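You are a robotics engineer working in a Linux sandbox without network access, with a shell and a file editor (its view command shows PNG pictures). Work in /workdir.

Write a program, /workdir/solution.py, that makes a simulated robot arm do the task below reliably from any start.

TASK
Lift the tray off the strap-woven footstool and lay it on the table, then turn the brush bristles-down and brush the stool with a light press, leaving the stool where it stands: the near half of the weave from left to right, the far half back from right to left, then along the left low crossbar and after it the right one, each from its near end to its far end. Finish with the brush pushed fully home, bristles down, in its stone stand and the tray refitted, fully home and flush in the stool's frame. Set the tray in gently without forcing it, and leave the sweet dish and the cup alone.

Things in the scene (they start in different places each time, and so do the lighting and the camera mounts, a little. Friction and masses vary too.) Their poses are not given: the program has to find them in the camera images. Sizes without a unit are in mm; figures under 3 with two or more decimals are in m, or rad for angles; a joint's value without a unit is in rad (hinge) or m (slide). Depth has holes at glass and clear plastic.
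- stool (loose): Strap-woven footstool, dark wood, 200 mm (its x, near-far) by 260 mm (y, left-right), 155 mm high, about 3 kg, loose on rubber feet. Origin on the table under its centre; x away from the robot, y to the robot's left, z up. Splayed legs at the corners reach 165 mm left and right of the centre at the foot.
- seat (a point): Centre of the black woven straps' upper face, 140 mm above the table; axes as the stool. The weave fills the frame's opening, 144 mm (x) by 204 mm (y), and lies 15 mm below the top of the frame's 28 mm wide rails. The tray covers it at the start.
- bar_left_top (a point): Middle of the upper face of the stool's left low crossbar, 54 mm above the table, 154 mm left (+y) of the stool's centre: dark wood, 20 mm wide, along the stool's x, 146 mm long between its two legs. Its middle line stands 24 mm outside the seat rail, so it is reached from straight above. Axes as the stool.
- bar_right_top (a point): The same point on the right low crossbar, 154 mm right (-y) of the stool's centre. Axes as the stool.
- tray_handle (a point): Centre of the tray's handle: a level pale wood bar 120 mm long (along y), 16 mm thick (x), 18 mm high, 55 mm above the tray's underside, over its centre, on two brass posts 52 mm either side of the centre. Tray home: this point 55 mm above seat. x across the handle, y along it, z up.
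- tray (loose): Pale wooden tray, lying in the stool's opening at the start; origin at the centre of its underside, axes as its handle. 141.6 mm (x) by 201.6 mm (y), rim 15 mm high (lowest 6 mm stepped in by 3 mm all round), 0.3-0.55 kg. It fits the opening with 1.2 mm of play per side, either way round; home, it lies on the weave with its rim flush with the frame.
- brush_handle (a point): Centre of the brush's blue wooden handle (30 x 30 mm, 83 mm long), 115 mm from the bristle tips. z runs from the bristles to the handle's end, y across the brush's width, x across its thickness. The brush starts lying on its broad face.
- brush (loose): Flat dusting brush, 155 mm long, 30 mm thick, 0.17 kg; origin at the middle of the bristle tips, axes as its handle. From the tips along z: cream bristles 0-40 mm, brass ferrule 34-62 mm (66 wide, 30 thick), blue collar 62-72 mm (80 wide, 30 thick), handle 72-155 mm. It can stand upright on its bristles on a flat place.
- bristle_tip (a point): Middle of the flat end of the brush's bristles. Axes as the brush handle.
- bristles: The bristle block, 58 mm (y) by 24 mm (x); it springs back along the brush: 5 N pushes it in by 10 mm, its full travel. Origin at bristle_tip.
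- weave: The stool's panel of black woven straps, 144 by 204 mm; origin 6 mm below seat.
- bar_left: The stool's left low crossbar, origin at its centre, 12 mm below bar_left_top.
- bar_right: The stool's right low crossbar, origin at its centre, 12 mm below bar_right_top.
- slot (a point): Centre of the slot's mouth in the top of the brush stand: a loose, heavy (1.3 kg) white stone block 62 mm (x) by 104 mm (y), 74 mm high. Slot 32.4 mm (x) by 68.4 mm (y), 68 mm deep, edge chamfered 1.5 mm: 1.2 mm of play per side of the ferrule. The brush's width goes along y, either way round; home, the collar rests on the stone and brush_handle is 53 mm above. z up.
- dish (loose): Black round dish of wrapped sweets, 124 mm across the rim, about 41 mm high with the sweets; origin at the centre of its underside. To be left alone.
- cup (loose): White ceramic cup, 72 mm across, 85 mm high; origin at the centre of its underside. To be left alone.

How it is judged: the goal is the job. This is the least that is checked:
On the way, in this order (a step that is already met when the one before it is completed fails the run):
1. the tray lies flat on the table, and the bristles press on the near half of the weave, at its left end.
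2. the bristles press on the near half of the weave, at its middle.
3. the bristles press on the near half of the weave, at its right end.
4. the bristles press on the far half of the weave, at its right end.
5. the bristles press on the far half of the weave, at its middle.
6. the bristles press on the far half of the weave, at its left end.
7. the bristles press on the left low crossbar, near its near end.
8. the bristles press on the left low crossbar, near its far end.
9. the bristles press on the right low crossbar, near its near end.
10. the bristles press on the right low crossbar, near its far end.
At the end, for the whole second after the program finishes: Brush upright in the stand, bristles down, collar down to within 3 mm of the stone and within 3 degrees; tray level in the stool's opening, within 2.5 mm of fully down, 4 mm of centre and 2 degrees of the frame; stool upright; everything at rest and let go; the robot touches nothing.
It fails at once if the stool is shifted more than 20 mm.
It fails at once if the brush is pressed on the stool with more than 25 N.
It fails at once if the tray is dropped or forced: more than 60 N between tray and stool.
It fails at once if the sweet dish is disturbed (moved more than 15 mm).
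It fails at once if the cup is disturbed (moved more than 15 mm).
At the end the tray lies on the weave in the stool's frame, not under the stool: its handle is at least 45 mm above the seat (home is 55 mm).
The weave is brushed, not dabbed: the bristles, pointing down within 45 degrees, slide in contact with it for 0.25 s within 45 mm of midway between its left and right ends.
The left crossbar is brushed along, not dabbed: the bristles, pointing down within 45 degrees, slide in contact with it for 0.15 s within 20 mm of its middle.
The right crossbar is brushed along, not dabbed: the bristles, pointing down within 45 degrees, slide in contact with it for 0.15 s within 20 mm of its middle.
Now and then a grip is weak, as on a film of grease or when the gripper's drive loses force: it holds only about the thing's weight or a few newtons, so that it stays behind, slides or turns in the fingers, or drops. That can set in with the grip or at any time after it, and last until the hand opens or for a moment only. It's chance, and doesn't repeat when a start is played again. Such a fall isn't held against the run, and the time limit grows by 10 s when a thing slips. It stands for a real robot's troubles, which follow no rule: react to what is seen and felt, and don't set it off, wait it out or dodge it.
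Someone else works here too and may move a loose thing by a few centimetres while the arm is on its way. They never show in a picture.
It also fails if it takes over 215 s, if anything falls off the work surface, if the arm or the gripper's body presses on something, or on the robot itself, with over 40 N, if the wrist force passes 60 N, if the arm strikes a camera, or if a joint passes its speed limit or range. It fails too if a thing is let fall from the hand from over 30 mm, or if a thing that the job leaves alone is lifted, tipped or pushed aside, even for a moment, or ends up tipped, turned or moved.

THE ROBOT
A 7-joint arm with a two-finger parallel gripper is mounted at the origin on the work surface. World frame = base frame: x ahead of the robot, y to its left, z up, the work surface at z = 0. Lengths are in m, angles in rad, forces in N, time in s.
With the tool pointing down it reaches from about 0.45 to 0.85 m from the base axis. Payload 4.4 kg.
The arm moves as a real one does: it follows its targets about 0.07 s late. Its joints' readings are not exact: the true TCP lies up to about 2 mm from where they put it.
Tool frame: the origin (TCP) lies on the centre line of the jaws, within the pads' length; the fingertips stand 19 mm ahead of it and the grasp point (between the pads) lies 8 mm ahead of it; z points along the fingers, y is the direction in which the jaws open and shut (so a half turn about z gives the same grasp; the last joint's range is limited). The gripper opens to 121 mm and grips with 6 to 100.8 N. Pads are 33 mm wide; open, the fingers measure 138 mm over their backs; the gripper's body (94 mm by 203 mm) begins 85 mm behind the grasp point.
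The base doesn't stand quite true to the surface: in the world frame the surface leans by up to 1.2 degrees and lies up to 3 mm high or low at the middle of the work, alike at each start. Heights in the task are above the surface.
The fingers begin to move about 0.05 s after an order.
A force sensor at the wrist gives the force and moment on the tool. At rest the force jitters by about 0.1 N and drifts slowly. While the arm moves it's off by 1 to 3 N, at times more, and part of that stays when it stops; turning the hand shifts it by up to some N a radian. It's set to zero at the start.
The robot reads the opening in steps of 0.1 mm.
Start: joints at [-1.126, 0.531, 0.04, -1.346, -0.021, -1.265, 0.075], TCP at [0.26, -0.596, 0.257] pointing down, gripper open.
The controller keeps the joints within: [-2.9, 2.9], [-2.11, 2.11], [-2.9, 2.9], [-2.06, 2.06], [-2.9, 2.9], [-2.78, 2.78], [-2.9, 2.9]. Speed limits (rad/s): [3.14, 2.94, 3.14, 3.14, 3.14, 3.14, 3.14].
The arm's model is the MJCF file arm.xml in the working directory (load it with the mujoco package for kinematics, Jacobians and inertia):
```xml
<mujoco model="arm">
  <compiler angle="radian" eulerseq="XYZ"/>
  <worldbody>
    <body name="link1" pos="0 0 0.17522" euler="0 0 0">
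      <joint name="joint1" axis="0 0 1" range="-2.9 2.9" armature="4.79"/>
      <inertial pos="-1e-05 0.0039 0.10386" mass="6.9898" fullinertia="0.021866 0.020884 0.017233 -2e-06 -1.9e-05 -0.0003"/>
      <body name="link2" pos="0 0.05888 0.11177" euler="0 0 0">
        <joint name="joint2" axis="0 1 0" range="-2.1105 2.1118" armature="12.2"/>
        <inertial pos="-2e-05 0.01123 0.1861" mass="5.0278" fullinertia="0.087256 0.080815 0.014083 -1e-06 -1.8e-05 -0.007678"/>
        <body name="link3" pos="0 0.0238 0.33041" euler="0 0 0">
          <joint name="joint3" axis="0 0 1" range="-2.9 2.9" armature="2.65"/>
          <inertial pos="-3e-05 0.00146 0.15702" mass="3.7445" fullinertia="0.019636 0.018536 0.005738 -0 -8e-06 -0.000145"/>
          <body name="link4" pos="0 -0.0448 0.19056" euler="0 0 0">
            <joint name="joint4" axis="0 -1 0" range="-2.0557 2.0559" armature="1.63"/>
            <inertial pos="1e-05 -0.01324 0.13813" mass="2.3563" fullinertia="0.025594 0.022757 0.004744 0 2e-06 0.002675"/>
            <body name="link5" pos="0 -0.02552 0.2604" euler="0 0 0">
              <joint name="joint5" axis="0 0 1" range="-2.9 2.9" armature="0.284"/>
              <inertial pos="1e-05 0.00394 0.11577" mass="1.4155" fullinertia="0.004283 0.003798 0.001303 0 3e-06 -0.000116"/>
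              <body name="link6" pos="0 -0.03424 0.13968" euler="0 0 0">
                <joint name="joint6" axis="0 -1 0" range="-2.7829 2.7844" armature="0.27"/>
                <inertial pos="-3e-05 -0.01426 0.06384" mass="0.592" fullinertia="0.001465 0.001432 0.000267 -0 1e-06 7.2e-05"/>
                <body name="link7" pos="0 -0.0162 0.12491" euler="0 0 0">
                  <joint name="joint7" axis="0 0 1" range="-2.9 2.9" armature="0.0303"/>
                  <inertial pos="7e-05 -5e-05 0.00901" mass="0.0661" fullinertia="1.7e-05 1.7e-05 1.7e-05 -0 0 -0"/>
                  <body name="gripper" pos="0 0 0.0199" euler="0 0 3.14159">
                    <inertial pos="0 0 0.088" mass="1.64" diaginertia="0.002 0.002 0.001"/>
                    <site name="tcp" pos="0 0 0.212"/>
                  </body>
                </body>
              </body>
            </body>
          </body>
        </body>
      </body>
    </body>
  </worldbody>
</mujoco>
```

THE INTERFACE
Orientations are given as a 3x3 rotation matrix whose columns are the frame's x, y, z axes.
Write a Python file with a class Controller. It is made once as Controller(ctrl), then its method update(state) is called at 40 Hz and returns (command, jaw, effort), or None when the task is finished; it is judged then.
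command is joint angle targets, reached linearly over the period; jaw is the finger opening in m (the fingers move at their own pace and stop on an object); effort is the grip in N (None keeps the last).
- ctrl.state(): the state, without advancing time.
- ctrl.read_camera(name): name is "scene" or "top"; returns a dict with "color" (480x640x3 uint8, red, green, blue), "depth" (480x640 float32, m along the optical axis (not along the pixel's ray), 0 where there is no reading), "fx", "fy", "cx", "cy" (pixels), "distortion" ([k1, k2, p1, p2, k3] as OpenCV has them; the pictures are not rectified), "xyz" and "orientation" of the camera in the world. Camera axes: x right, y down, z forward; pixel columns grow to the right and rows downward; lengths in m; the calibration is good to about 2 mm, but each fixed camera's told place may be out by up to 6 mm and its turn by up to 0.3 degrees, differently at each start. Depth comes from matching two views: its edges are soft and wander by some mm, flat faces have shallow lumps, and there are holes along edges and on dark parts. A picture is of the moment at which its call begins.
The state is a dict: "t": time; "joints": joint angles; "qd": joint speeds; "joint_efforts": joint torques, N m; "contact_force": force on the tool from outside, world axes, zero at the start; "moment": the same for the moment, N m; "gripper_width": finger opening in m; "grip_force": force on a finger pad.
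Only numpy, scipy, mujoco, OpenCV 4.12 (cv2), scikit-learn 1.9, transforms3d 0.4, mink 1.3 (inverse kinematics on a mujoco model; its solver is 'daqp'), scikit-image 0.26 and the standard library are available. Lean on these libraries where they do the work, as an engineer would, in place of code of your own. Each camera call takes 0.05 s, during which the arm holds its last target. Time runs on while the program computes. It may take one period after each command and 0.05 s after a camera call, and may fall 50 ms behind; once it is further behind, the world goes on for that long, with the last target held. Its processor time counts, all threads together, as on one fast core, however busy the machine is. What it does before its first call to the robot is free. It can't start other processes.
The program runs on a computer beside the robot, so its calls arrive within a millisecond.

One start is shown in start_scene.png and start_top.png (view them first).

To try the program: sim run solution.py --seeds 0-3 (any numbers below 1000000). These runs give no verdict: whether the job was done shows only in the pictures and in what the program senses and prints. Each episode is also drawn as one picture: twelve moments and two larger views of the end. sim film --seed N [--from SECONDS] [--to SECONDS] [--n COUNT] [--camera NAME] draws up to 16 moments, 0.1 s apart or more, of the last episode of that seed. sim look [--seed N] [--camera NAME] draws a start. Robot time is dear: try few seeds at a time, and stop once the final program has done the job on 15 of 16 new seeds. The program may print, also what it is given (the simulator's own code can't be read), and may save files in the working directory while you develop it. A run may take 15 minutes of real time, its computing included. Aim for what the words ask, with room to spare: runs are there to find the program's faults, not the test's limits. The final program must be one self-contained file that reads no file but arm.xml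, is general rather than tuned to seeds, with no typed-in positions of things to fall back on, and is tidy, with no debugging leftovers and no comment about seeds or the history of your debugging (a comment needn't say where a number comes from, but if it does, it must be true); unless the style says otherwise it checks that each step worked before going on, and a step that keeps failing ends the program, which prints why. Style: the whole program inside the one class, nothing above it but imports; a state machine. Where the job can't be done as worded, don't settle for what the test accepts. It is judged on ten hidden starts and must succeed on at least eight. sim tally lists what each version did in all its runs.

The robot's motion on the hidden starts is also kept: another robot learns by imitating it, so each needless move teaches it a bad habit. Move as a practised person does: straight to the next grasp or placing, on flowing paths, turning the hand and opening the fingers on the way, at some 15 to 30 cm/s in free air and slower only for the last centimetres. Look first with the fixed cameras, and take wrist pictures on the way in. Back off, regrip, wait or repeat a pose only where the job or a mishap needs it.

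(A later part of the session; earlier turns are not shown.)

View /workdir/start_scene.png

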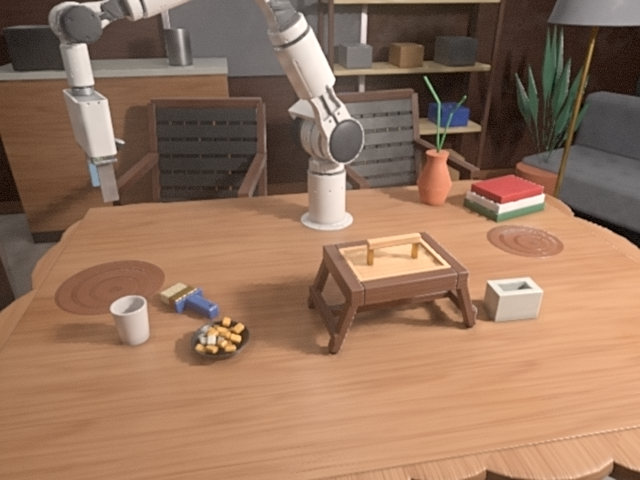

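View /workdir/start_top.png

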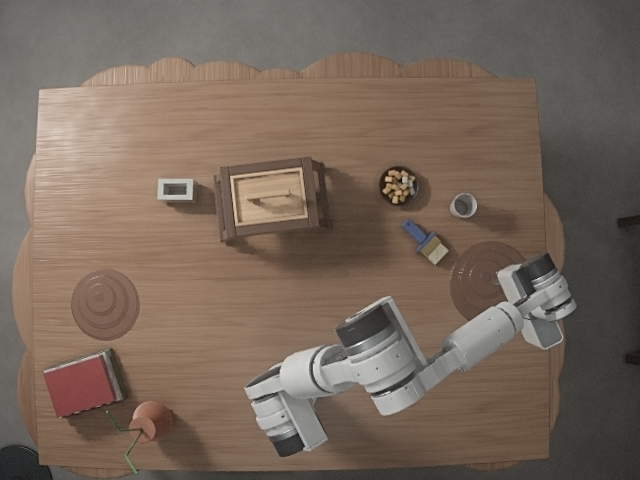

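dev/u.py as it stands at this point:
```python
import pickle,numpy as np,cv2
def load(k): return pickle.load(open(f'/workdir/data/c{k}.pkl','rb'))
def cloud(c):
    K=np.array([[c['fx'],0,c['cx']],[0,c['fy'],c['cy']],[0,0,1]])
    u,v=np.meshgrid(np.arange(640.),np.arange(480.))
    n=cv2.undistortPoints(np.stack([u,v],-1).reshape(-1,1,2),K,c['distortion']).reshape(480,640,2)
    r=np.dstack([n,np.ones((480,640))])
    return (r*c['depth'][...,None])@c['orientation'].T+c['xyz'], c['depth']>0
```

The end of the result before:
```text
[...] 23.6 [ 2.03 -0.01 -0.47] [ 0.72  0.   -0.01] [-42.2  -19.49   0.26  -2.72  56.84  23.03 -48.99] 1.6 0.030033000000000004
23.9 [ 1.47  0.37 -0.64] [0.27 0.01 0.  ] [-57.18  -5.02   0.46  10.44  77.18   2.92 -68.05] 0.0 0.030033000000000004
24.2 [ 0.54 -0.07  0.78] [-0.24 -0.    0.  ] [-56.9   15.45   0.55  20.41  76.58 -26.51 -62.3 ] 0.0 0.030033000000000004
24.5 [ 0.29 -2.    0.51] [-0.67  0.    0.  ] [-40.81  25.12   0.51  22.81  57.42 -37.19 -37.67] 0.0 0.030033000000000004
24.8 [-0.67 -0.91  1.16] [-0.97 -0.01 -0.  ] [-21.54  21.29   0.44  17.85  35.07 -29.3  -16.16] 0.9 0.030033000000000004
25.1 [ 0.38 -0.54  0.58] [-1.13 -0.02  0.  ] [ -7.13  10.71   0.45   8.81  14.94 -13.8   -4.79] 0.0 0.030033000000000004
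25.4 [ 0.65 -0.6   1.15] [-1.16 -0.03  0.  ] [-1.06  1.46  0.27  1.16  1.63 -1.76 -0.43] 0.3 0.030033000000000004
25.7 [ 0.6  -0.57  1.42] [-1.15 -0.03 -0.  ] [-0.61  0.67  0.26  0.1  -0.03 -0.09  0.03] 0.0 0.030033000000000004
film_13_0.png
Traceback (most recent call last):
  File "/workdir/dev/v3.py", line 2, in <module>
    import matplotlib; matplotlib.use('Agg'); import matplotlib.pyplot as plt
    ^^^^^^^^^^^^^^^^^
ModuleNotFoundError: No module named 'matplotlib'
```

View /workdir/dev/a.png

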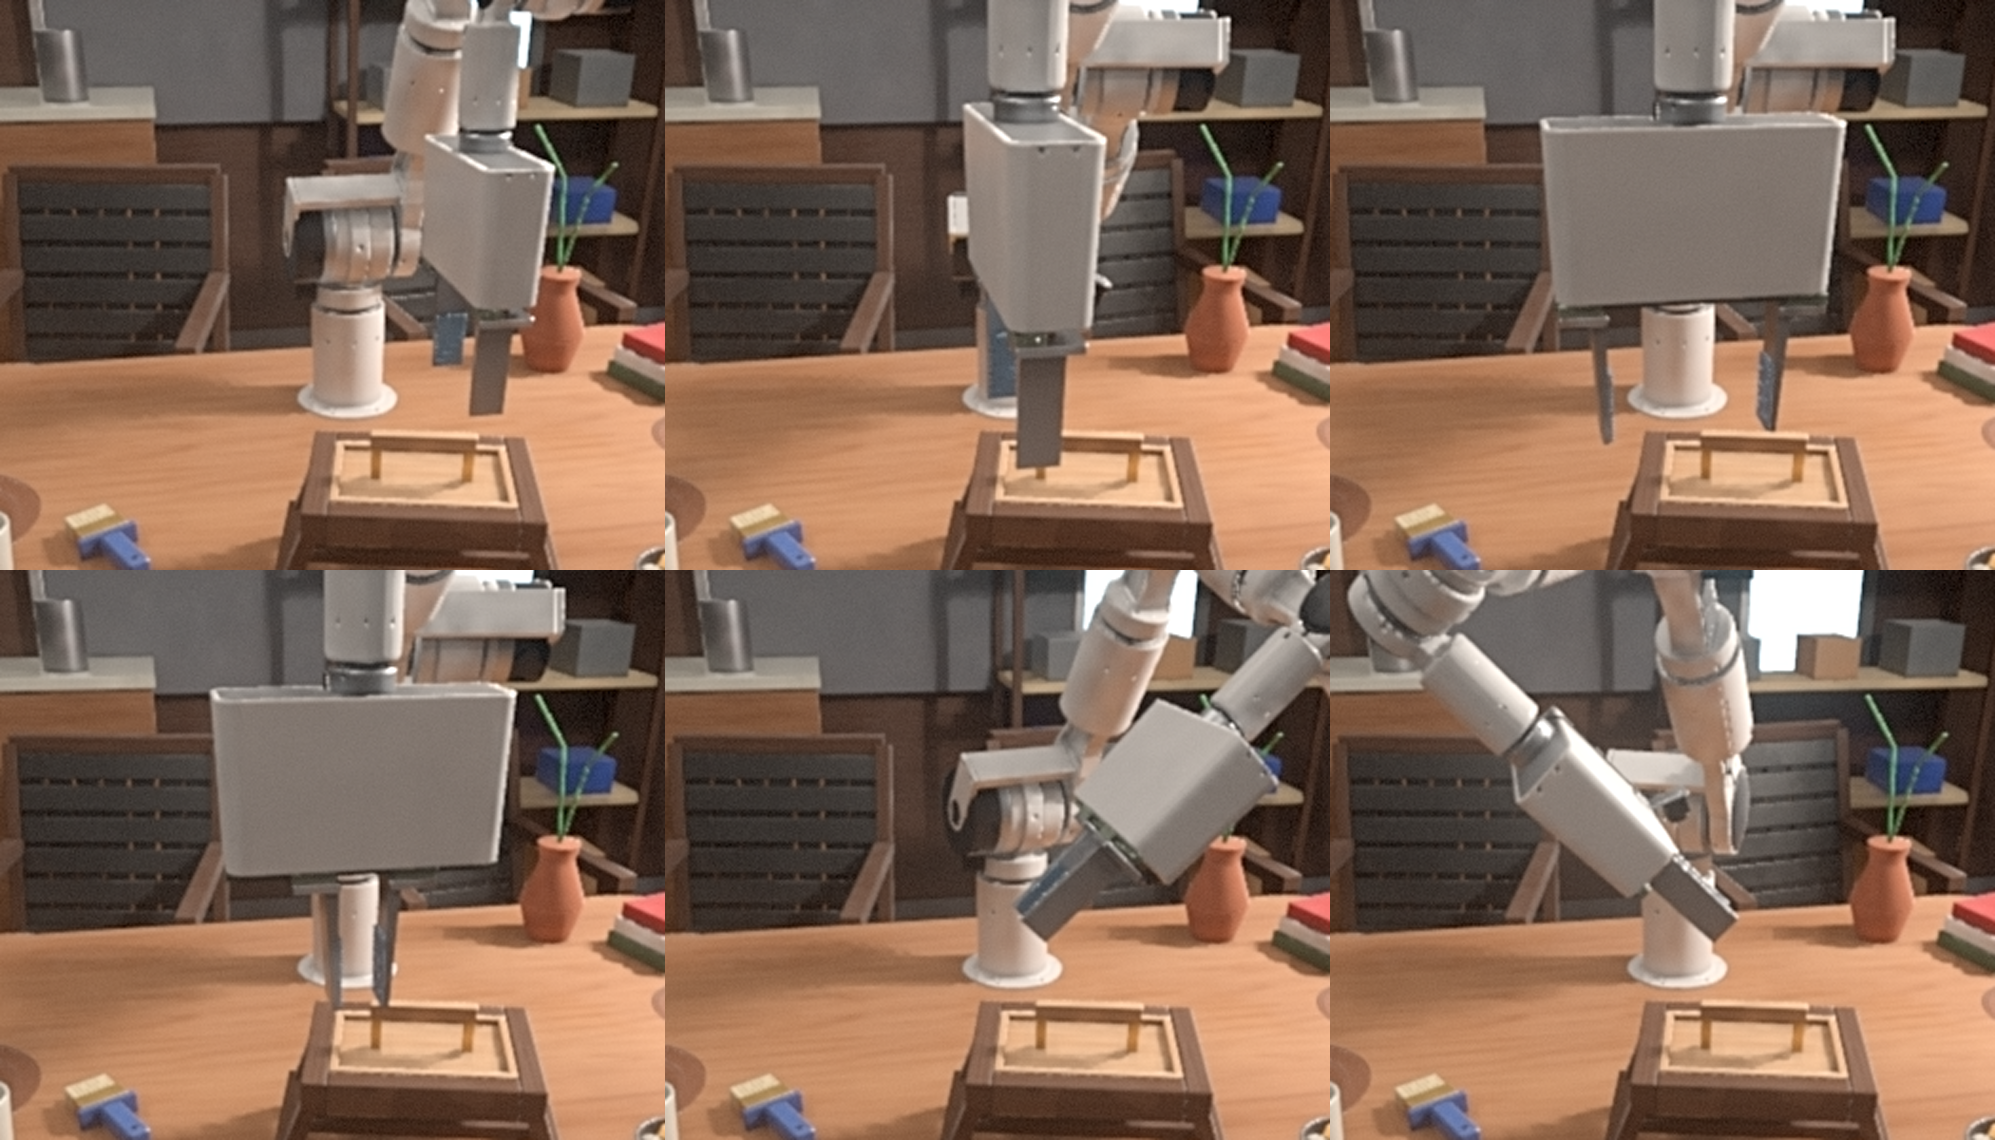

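```bash
cd /workdir; cat > dev/vis.py <<'E'
import itertools
from types import SimpleNamespace
import cv2
import numpy as np
from scipy.spatial.transform import Rotation
from sklearn.cluster import DBSCAN

class Vis:
    # Shapes are lists of boxes: (x from, x to, y from, y to, z from, z to) in mm.
    SHAPES = {
        "stool": [(-100, 100, 102, 130, 119, 155), (-100, 100, -130, -102, 119, 155),
                  (72, 100, -102, 102, 119, 155), (-100, -72, -102, 102, 119, 155),
                  (-72, 72, -102, 102, 128, 140)],
        "tray": [(-70.8, 70.8, 92.8, 100.8, 6, 15), (-70.8, 70.8, -100.8, -92.8, 6, 15),
                 (62.8, 70.8, -92.8, 92.8, 6, 15), (-70.8, -62.8, -92.8, 92.8, 6, 15),
                 (-67.8, 67.8, -97.8, 97.8, 0, 6), (-8, 8, -60, 60, 46, 64),
                 (-4, 4, 48, 56, 6, 46), (-4, 4, -56, -48, 6, 46)],
        "stand": [(-31, 31, 34.2, 52, 0, 74), (-31, 31, -52, -34.2, 0, 74),
                  (16.2, 31, -34.2, 34.2, 0, 74), (-31, -16.2, -34.2, 34.2, 0, 74)],
        "brush": [(-15, 15, -15, 15, 72, 155), (-15, 15, -40, 40, 62, 72),
                  (-15, 15, -33, 33, 34, 61.5), (-12, 12, -29, 29, 0, 33.5)],
    }
    def __init__(self, ctrl):
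        self.ctrl=ctrl
        self.models={n:self.make_model(b, blue=2 if n=='brush' else 0) for n,b in self.SHAPES.items()}
        self.pose={}
        self.maps={}
        self.mend={'scene':np.eye(4),'top':np.eye(4)}

    @staticmethod
    def frame(xyz=(0, 0, 0), rotvec=(0, 0, 0)):
        pose = np.eye(4)
        pose[:3, :3] = cv2.Rodrigues(np.array(rotvec, float))[0]
        pose[:3, 3] = xyz
        return pose

    @staticmethod
    def apply(pose, points):
        return np.asarray(points) @ pose[:3, :3].T + pose[:3, 3]

    @staticmethod
    def box_distance(boxes, points):
        """Distance of each point to each box along the worst axis; negative inside."""
        points = points[:, None]
        return np.maximum(boxes[:, :, 0] - points, points - boxes[:, :, 1]).max(2)

    def make_model(self, boxes_mm, blue=0, step=0.008):
        boxes = np.reshape(boxes_mm, (-1, 3, 2)) / 1000
        def spread(low, high, pitch, inset):
            inset = min(inset, (high - low) / 2)
            return np.linspace(low + inset, high - inset, int((high - low - 2 * inset) / pitch) + 1)
        edges, faces = [], []
        for index, box in enumerate(boxes):
            others = np.delete(boxes, index, 0)
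            for axis, unit in enumerate(np.eye(3)):
                line = [spread(*box[k], step / 2, 0.003) if k == axis else box[k] for k in range(3)]
                sheets = [(line, unit, edges)]
                for side, sign in enumerate((-1, 1)):
                    sheet = [[box[k, side]] if k == axis else spread(*box[k], step, 0.006) for k in range(3)]
                    sheets.append((sheet, sign * unit, faces))
                for grid, direction, found in sheets:
                    points = np.array(list(itertools.product(*grid)))
                    points = points[(self.box_distance(others, points) > 2e-4).all(1)]
                    found += [(*point, *direction, index < blue) for point in points]
        edges, faces = np.array(edges), np.array(faces)
        return SimpleNamespace(boxes=boxes, edges=edges[:, :3], tangents=edges[:, 3:6],
                               faces=faces[:, :3], normals=faces[:, 3:6], blue=faces[:, 6] > 0)

    def picture(self, name):
        raw = self.ctrl.read_camera(name)
        lens = np.array([[raw["fx"], 0, raw["cx"]], [0, raw["fy"], raw["cy"]], [0, 0, 1]])
        if name not in self.maps:
            self.maps[name] = cv2.initUndistortRectifyMap(lens, np.array(raw["distortion"]), None, lens, raw["depth"].shape[::-1], cv2.CV_32FC1)
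        colour = cv2.remap(raw["color"], *self.maps[name], cv2.INTER_LINEAR).astype(np.float32)
        depth = cv2.remap(raw["depth"], *self.maps[name], cv2.INTER_NEAREST)
        told = self.frame(raw["xyz"])
        told[:3, :3] = raw["orientation"]
        return SimpleNamespace(colour=colour, depth=depth, pose=self.mend[name] @ told,
            focal=lens.diagonal()[:2], centre=lens[:2, 2],
            blue=colour[..., 2] > 1.25 * colour[..., 0] + 8)

    def cloud(self, view, stride=2):
        rows, cols = np.nonzero(view.depth[::stride, ::stride])
        rows, cols = rows * stride, cols * stride
        rays = np.c_[(np.c_[cols, rows] - view.centre) / view.focal, np.ones(len(rows))]
        return self.apply(view.pose, rays * view.depth[rows, cols, None]), view.blue[rows, cols]

    @staticmethod
    def project(view, points):
        pixels = points[..., :2] / points[..., 2:] * view.focal + view.centre
        cols = np.clip(np.rint(pixels[..., 0]).astype(int), 0, view.depth.shape[1] - 1)
        rows = np.clip(np.rint(pixels[..., 1]).astype(int), 0, view.depth.shape[0] - 1)
        return pixels, (rows, cols)

    def fit_table(self, view):
        points = self.cloud(view, 4)[0]
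        points = points[(points[:,0]>.3)&(np.hypot(*points[:, :2].T) < 0.9)&(abs(points[:,1])<.5)]
        basis, plane = np.c_[points[:, :2], np.ones(len(points))], np.zeros(3)
        for band in (0.03, 0.015, 0.01, 0.01):
            flat = abs(points[:, 2] - basis @ plane) < band
            plane = np.linalg.lstsq(basis[flat], points[flat, 2], rcond=None)[0]
        return self.frame((0, 0, plane[2]), (plane[1], -plane[0], 0))

    def in_sight(self, view, name, pose, points):
        world = self.apply(pose, points)
        clear = np.ones(len(points), bool)
        for other, place in {**self.pose, name: pose}.items():
            inverse = np.linalg.inv(place)
            start = self.apply(inverse, world)[:, None, :]
            ray = self.apply(inverse, view.pose[:3, 3]) - start + 1e-9
            boxes = self.models[other].boxes
            low, high = (boxes[:, :, 0] + 1e-4 - start) / ray, (boxes[:, :, 1] - 1e-4 - start) / ray
            enter, leave = np.minimum(low, high).max(2), np.maximum(low, high).min(2)
            clear &= ~((enter < leave+ 0) & (leave > (0.002 if other==name else 0.006))).any(1)
        seen = self.apply(np.linalg.inv(view.pose), world)
        depth = view.depth[self.project(view, seen)[1]]
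        return clear & ((depth == 0) | (depth > seen[:, 2] - 0.03))

    def score(self, views, name, poses, tolerance=0.012):
        model = self.models[name]
        pick = slice(None, None, max(1, len(model.faces) // 200))
        total = 0
        for view in views:
            local = (np.linalg.inv(view.pose) @ poses).astype(np.float32)
            turn = local[:, :3, :3].transpose(0, 2, 1)
            points = model.faces[pick].astype(np.float32) @ turn + local[:, None, :3, 3]
            facing = np.einsum("ijk,ijk->ij", model.normals[pick].astype(np.float32) @ turn, points) < -0.15 * points[..., 2]
            index = self.project(view, points)[1]
            gap = (view.depth[index] - points[..., 2]) / tolerance
            value = np.where(gap > 0, np.maximum(1 - gap ** 2, -1.5), np.maximum(1 - gap ** 2, 0))
            value = np.where(view.blue[index] == model.blue[pick], value, np.minimum(value, 0))
            total = total + (value * facing * (view.depth[index] > 0)).sum(1) / facing.sum(1)
        return total / len(views)

    def refine(self, views, name, pose, leeway, reaches=(4, 3, 2, 2)):
        model, guess = self.models[name], pose
        prior = np.diag(np.r_[leeway, 0.02] ** -2.0)
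        masks=[]
        for view in views:
            masks.append((self.in_sight(view, name, pose, model.edges), self.in_sight(view, name, pose, model.faces)))
        slack=0.
        for reach in (0, 0, *reaches):
            rows, errors, marks = [], [], []
            for view, (edges, faces) in zip(views, masks):
                local = np.linalg.inv(view.pose) @ pose
                terms=[self.face_terms(view, local, model.faces[faces], model.normals[faces])]
                if reach:
                    terms.append(self.edge_terms(view, local, model.edges[edges], model.tangents[edges], reach, slack))
                for row, error, good in terms:
                    rows.append(row); errors.append(error); marks.append(good)
            rows, errors = np.vstack(rows), np.concatenate(errors)
            drift = np.linalg.inv(guess) @ pose
            drift = np.r_[drift[:3, 3], cv2.Rodrigues(drift[:3, :3])[0].ravel(), slack]
            step = np.linalg.solve(rows.T @ rows + prior, rows.T @ errors - prior @ drift)
            pose, slack = pose @ self.frame(step[:3], step[3:6]), slack + step[6]
        self.dbg=(masks,[ (round(float(m.mean()),2),len(m)) for m in marks],slack)
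        return pose, np.concatenate(marks).mean()

    def face_terms(self, view, local, points, normals):
        seen = self.apply(local, points)
        depth = view.depth[self.project(view, seen)[1]]
        slant = np.einsum("ij,ij->i", normals @ local[:3, :3].T, seen) / seen[:, 2]
        use = (depth > 0) & (slant < -0.25)
        points, normals, slant, gap = points[use], normals[use], slant[use], (depth - seen[:, 2])[use]
        noise = 0.003 * np.maximum(seen[use, 2], 0.8) ** 2
        weight = 1 / (3 * noise * (1 + (gap / (3 * noise)) ** 2) * np.hypot(1,.4/slant))
        rows = np.c_[normals, np.cross(points, normals), np.zeros(len(gap))] / slant[:, None]
        return rows * weight[:, None], gap * weight, abs(gap) < 2.5 * noise

    def edge_terms(self, view, local, points, tangents, reach, slack):
        sight = local[:3, 3] / np.linalg.norm(local[:3, 3])
        seen = self.apply(local, points) + slack * sight
        across = np.cross(seen, tangents @ local[:3, :3].T)
        across /= np.linalg.norm(across[:, :2], axis=1, keepdims=True)
        pixels = self.project(view, seen)[0]
        offsets = np.arange(-reach - 1, reach + 1.01, 0.5)
        line = (pixels[:, None] + offsets[:, None] * across[:, None, :2]).astype(np.float32)
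        if not len(line): return np.zeros((0,7)),np.zeros(0),np.zeros(0,bool)
        profile = cv2.remap(view.colour, line[..., 0], line[..., 1], cv2.INTER_LINEAR)
        slope = np.linalg.norm(profile[:, 2:] - profile[:, :-2], axis=2)
        peak = (slope[:, 1:-1] >= slope[:, :-2]) & (slope[:, 1:-1] > slope[:, 2:])
        merit = peak * slope[:, 1:-1] * np.exp(-(offsets[2:-2] / reach) ** 2)
        best, each = merit.argmax(1), np.arange(len(points))
        before, top, after = (slope[each, best + k] for k in range(3))
        found = merit[each, best] > 5
        shift = offsets[2:-2][best] + np.where(found, 0.25 * (before - after) / np.minimum(before - 2 * top + after, -1e-3), 0)
        weight = found * np.minimum(top / 25, 1) / np.hypot(1, shift / (0.35 * reach))
        gain = across * view.focal.mean() / seen[:, 2:]
        turned = gain @ local[:3, :3]
        rows = np.c_[turned, np.cross(points, turned), gain @ sight]
        return rows * weight[:, None], shift * weight, found & (abs(shift) < 1)

    def scatter(self, pose, **ranges):
        pass
    def grid(self, base, xs, ys, yaws, zs=(0,)):
        g=np.array(list(itertools.product(xs,ys,zs,yaws)))
        poses=np.tile(np.eye(4),(len(g),1,1))
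        poses[:,:3,:3]=Rotation.from_euler('z',g[:,3:]).as_matrix(); poses[:,:3,3]=g[:,:3]
        return base@poses
E
cat > dev/t1.py <<'E'
from u import *
from vis import *
import time,sys
np.set_printoptions(precision=1,suppress=True,linewidth=200)
class C:
    def __init__(s,d): s.d=d;s.i=0
    def read_camera(s,n): return s.d[n][s.i] if isinstance(s.d[n],list) else s.d[n]
def overlay(V,view,name,pose,S=5,pad=12,size=None):
    m=V.models[name];vis=V.in_sight(view,name,pose,m.edges)
    px=V.project(view,V.apply(np.linalg.inv(view.pose)@pose,m.edges))[0]
    x0,y0=np.maximum(px.min(0).astype(int)-pad,0);x1,y1=px.max(0).astype(int)+pad
    im=cv2.resize(view.colour[y0:y1,x0:x1,::-1].astype('u1'),None,fx=S,fy=S,interpolation=cv2.INTER_CUBIC)
    for p in px[vis]: cv2.circle(im,tuple(np.rint((p-[x0,y0]+.5)*S-.5).astype(int)),1,(0,255,0),-1)
    return im
def sheet(ims,n,path):
    H=max(i.shape[0] for i in ims);W=max(i.shape[1] for i in ims)
    ims=[cv2.copyMakeBorder(i,0,H-i.shape[0],0,W-i.shape[1],0) for i in ims]
    while len(ims)%n: ims.append(ims[0]*0)
    cv2.imwrite(path,np.vstack([np.hstack(ims[i:i+n]) for i in range(0,len(ims),n)]))
def survey(V):
    sc=V.picture('scene');tp=V.picture('top')
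    table=V.fit_table(sc); V.table=table
    V.mend['top']=table@np.linalg.inv(V.fit_table(tp)); tp.pose=V.mend['top']@tp.pose
    P,blue=V.cloud(tp,2);P=V.apply(np.linalg.inv(table),P)
    r=np.hypot(*P[:,:2].T);ok=(r>.35)&(r<.95)&(P[:,0]>.2)
    LY=V.frame((0,0,.015))@V.frame(rotvec=(0,np.pi/2,0))@V.frame((0,0,-.1))
    for name,sel,yaws,rest in(('stool',abs(P[:,2]-.15)<.02,np.arange(-90,90,8),np.eye(4)),('stand',abs(P[:,2]-.07)<.012,np.arange(-90,90,12),np.eye(4)),('brush',blue&(P[:,2]<.05),np.arange(0,360,12),LY)):
        Q=P[ok&sel];lab=DBSCAN(.015,min_samples=5).fit_predict(Q[:,:2])
        H=np.concatenate([V.grid(table@V.frame((*Q[lab==l,:2].mean(0),0)),np.arange(-2,3)*.008,np.arange(-2,3)*.008,np.radians(yaws)) for l in range(lab.max()+1)])@rest
        t=time.time();s=V.score([sc],name,H);t1=time.time()
        lee=[.02,.02,.0003,1e-4,1e-4,.2] if name!='brush' else [.0003,.02,.02,.2,1e-4,1e-4]
        T,q=V.refine([sc],name,H[s.argmax()],lee);T,q=V.refine([sc],name,T,lee,(2,2));t2=time.time()
        V.pose[name]=T;dbg=V.dbg
        T2,q2=V.refine([tp],name,T,lee,(5,4,3,2,2))
        ax=2 if name=='brush' else 0
        yw=lambda T:np.degrees(np.arctan2(T[1,ax],T[0,ax]))
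        print(name,T[:3,3]*1e3,'%.1f'%yw(T),'s%.2f q%.2f'%(s.max(),q),dbg[1],'sl%.1f'%(dbg[2]*1e3),'| top',(T2-T)[:2,3]*1e3,'%.1f q%.2f'%(yw(T2)-yw(T),q2),len(H),'%d %d ms'%((t1-t)*1e3,(t2-t1)*1e3))
        if name=='stool':
            V.pose['tray'],q=V.refine([sc],'tray',T@V.frame((0,0,.14)),lee,(2,2,2)); print('  tray',(np.linalg.inv(T)@V.pose['tray'])[:3,3]*1e3,q)
    return sc,tp
if __name__=='__main__':
  ims=[];im2=[]
  for k in range(12):
    V=Vis(C(load(k)));sc,tp=survey(V)
    if k<2: ims+=[overlay(V,sc,'stool',V.pose['stool'],6),overlay(V,sc,'tray',V.pose['tray'],7)]
    if k<6: im2+=[overlay(V,sc,n,V.pose[n],6,6) for n in('stand','brush')]
  sheet(ims,2,'a.png');sheet(im2,4,'b.png')
E
cd dev; OMP_NUM_THREADS=1 python t1.py
```

View /workdir/dev/a.png

View /workdir/dev/b.png

```text
stool [550.7 -23.8   4.3] -14.0 s0.29 q0.62 [(0.5, 658), (0.81, 433)] sl7.2 | top [0.8 0.2] -0.2 q0.96 575 18 18 ms
  tray [  1.7   0.7 140.1] 0.8663303909205549
stand [ 633.2 -324.6    1.7] -14.9 s0.52 q0.91 [(0.92, 136), (0.9, 210)] sl1.5 | top [-0.3  0.1] -0.8 q0.93 1875 200 14 ms
brush [ 358.6 -422.6   21.6] 28.0 s0.26 q0.81 [(0.91, 123), (0.76, 227)] sl2.2 | top [-3.1 -1.4] 0.7 q0.87 750 32 14 ms
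stool [547.   45.8  -7.3] 12.8 s0.33 q0.62 [(0.51, 766), (0.78, 493)] sl4.5 | top [-5.   8.3] 0.1 q0.89 575 26 17 ms
  tray [ -0.1  -0.3 140.1] 0.8635778635778636
stand [603.3 331.   -8.3] -3.0 s0.56 q0.89 [(0.94, 180), (0.85, 210)] sl-2.7 | top [-4.4  5.9] -0.6 q0.88 2250 174 14 ms
brush [ 357.8 -474.1   10.2] 42.8 s0.30 q0.82 [(0.92, 123), (0.77, 241)] sl25.3 | top [-1.8 11.8] 0.3 q0.91 750 23 15 ms
stool [564.1  21.7   0.8] -6.1 s0.30 q0.59 [(0.54, 707), (0.67, 483)] sl-4.4 | top [-3.5  8.1] -0.3 q0.90 575 9 17 ms
  tray [ -2.5   4.5 139.8] 0.8017789072426937
stand [ 618.5 -328.2    1.1] 15.4 s0.61 q0.89 [(0.89, 131), (0.89, 210)] sl4.6 | top [-4.1  2.2] 0.7 q0.97 1875 89 14 ms
brush [ 329.8 -425.3   21.6] 35.1 s0.36 q0.82 [(0.84, 124), (0.82, 240)] sl21.9 | top [-2.9  6.1] -2.6 q0.86 750 22 14 ms
stool [530.3 -18.1   1. ] -11.9 s0.34 q0.62 [(0.48, 657), (0.83, 422)] sl7.1 | top [ 5.1 -0.4] 0.3 q0.95 575 9 16 ms
  tray [  1.    0.5 139.9] 0.9017412935323383
stand [ 635.5 -316.5   -2.1] 6.3 s0.61 q0.94 [(0.94, 130), (0.95, 184)] sl-6.7 | top [ 5.2 -1.4] 0.7 q0.93 2625 184 13 ms
brush [ 338.4 -436.1   18.1] 32.5 s0.25 q0.79 [(0.86, 123), (0.76, 240)] sl31.5 | top [ 5.6 -0.7] 0.4 q0.85 750 23 15 ms
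stool [528.3 -38.3  -1.9] 2.8 s0.28 q0.55 [(0.53, 674), (0.57, 497)] sl-1.3 | top [-5.1  4.9] -0.4 q0.96 575 9 18 ms
  tray [  0.5   2.3 139.8] 0.7542043984476067
stand [607.8 317.9  -4.2] 20.6 s0.45 q0.86 [(0.91, 186), (0.81, 210)] sl11.2 | top [-1.8 -5.5] 0.9 q0.92 3000 167 14 ms
brush [ 371.3 -469.4   16.6] 43.2 s0.38 q0.84 [(0.95, 127), (0.78, 240)] sl24.7 | top [-3.4 -7. ] 0.6 q0.88 750 22 15 ms
stool [564.6   0.7   5.2] -12.1 s0.29 q0.64 [(0.52, 661), (0.82, 421)] sl9.9 | top [-1.2  3. ] -0.2 q0.94 575 9 17 ms
  tray [  2.2   0.5 139.7] 0.8266331658291457
stand [604.3 328.9   3.1] -6.4 s0.45 q0.94 [(0.93, 182), (0.94, 210)] sl10.5 | top [0.6 3. ] -0.2 q0.89 2250 50 14 ms
brush [ 374.2 -445.1   24.9] 42.3 s0.34 q0.82 [(0.93, 127), (0.76, 240)] sl23.5 | top [-1.9  2.6] -0.7 q0.87 750 23 14 ms
stool [541.9 -24.8  -2. ] -3.0 s0.30 q0.54 [(0.49, 697), (0.6, 488)] sl-0.3 | top [5.  5.9] -0.4 q0.93 575 9 18 ms
  tray [ -0.6   4.5 140. ] 0.7108585858585859
stand [ 598.  -337.5   -3.6] 12.0 s0.56 q0.88 [(0.87, 127), (0.89, 210)] sl0.8 | top [4.3 1.6] 2.8 q0.92 2250 88 13 ms
brush [ 361.  -473.9   14.9] 52.9 s0.32 q0.84 [(0.87, 125), (0.82, 234)] sl24.0 | top [6.6 2.9] 0.8 q0.85 750 23 14 ms
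stool [549.9  36.9   1.4] -8.0 s0.38 q0.58 [(0.54, 711), (0.64, 481)] sl0.2 | top [2.1 1.3] 0.2 q0.95 575 9 18 ms
  tray [ -0.3   5.4 139.8] 0.845859872611465
stand [597.7 316.    0. ] 1.9 s0.47 q0.83 [(0.87, 180), (0.79, 210)] sl18.2 | top [ 2.5 -6.7] 0.2 q0.89 2250 124 15 ms
brush [ 370.6 -445.8   19.8] 36.5 s0.39 q0.87 [(0.93, 126), (0.85, 240)] sl22.7 | top [ 5.  -6.6] 1.4 q0.85 750 24 15 ms
stool [540.1  47.5  -7.1] 8.4 s0.31 q0.69 [(0.6, 737), (0.81, 493)] sl6.2 | top [-5.3 -3.1] -0.3 q0.94 575 9 19 ms
  tray [  0.6  -0.2 140. ] 0.8613607188703466
stand [600.7 299.2 -10.1] -3.4 s0.48 q0.92 [(0.89, 180), (0.95, 204)] sl5.1 | top [-3.8 -3.3] -0.3 q0.94 2250 76 14 ms
brush [ 335.  -450.2   12.7] 35.5 s0.32 q0.83 [(0.92, 126), (0.78, 239)] sl24.4 | top [-6.1 -4.1] 1.0 q0.87 750 23 18 ms
stool [560.9 -19.6   0.2] 8.5 s0.28 q0.61 [(0.54, 732), (0.7, 497)] sl9.3 | top [9.1 1.7] -0.7 q0.92 575 9 18 ms
  tray [  1.7   0.1 139.9] 0.8668373879641486
stand [ 609.  -316.4   -1.9] 13.4 s0.53 q0.87 [(0.88, 131), (0.86, 210)] sl1.6 | top [ 9.2 -0.3] 0.5 q0.87 2250 110 13 ms
brush [ 322.1 -448.7   17.4] 30.1 s0.33 q0.81 [(0.87, 126), (0.78, 239)] sl29.7 | top [ 9.3 -0.7] 0.9 q0.89 750 23 14 ms
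stool [523.6  -6.7  -0.8] -13.5 s0.27 q0.63 [(0.51, 679), (0.82, 428)] sl8.3 | top [-6.5  6.8] 0.1 q0.92 575 10 17 ms
  tray [  2.2   0.5 140.1] 0.843403205918619
stand [611.3 298.7  -3.7] 13.3 s0.51 q0.87 [(0.92, 186), (0.83, 210)] sl10.2 | top [-3.4  6.6] 0.2 q0.92 1875 55 15 ms
brush [ 379.3 -447.7   17.3] 43.2 s0.30 q0.86 [(0.91, 128), (0.84, 240)] sl23.4 | top [-5.9  7.8] -0.7 q0.88 750 24 16 ms
stool [574.6 -25.8   3. ] -10.2 s0.33 q0.57 [(0.52, 673), (0.64, 429)] sl13.4 | top [-13.3   1.8] -0.0 q0.94 575 9 18 ms
  tray [  2.9   0.4 139.6] 0.7917189460476788
stand [620.3 329.9   2. ] 20.2 s0.50 q0.92 [(0.9, 185), (0.93, 210)] sl15.4 | top [1.  8.3] -0.9 q0.68 3000 293 13 ms
brush [ 357.3 -416.6   20.3] 38.4 s0.22 q0.79 [(0.85, 125), (0.76, 240)] sl32.8 | top [-12.4  -0.1] 0.4 q0.91 750 22 14 ms
```

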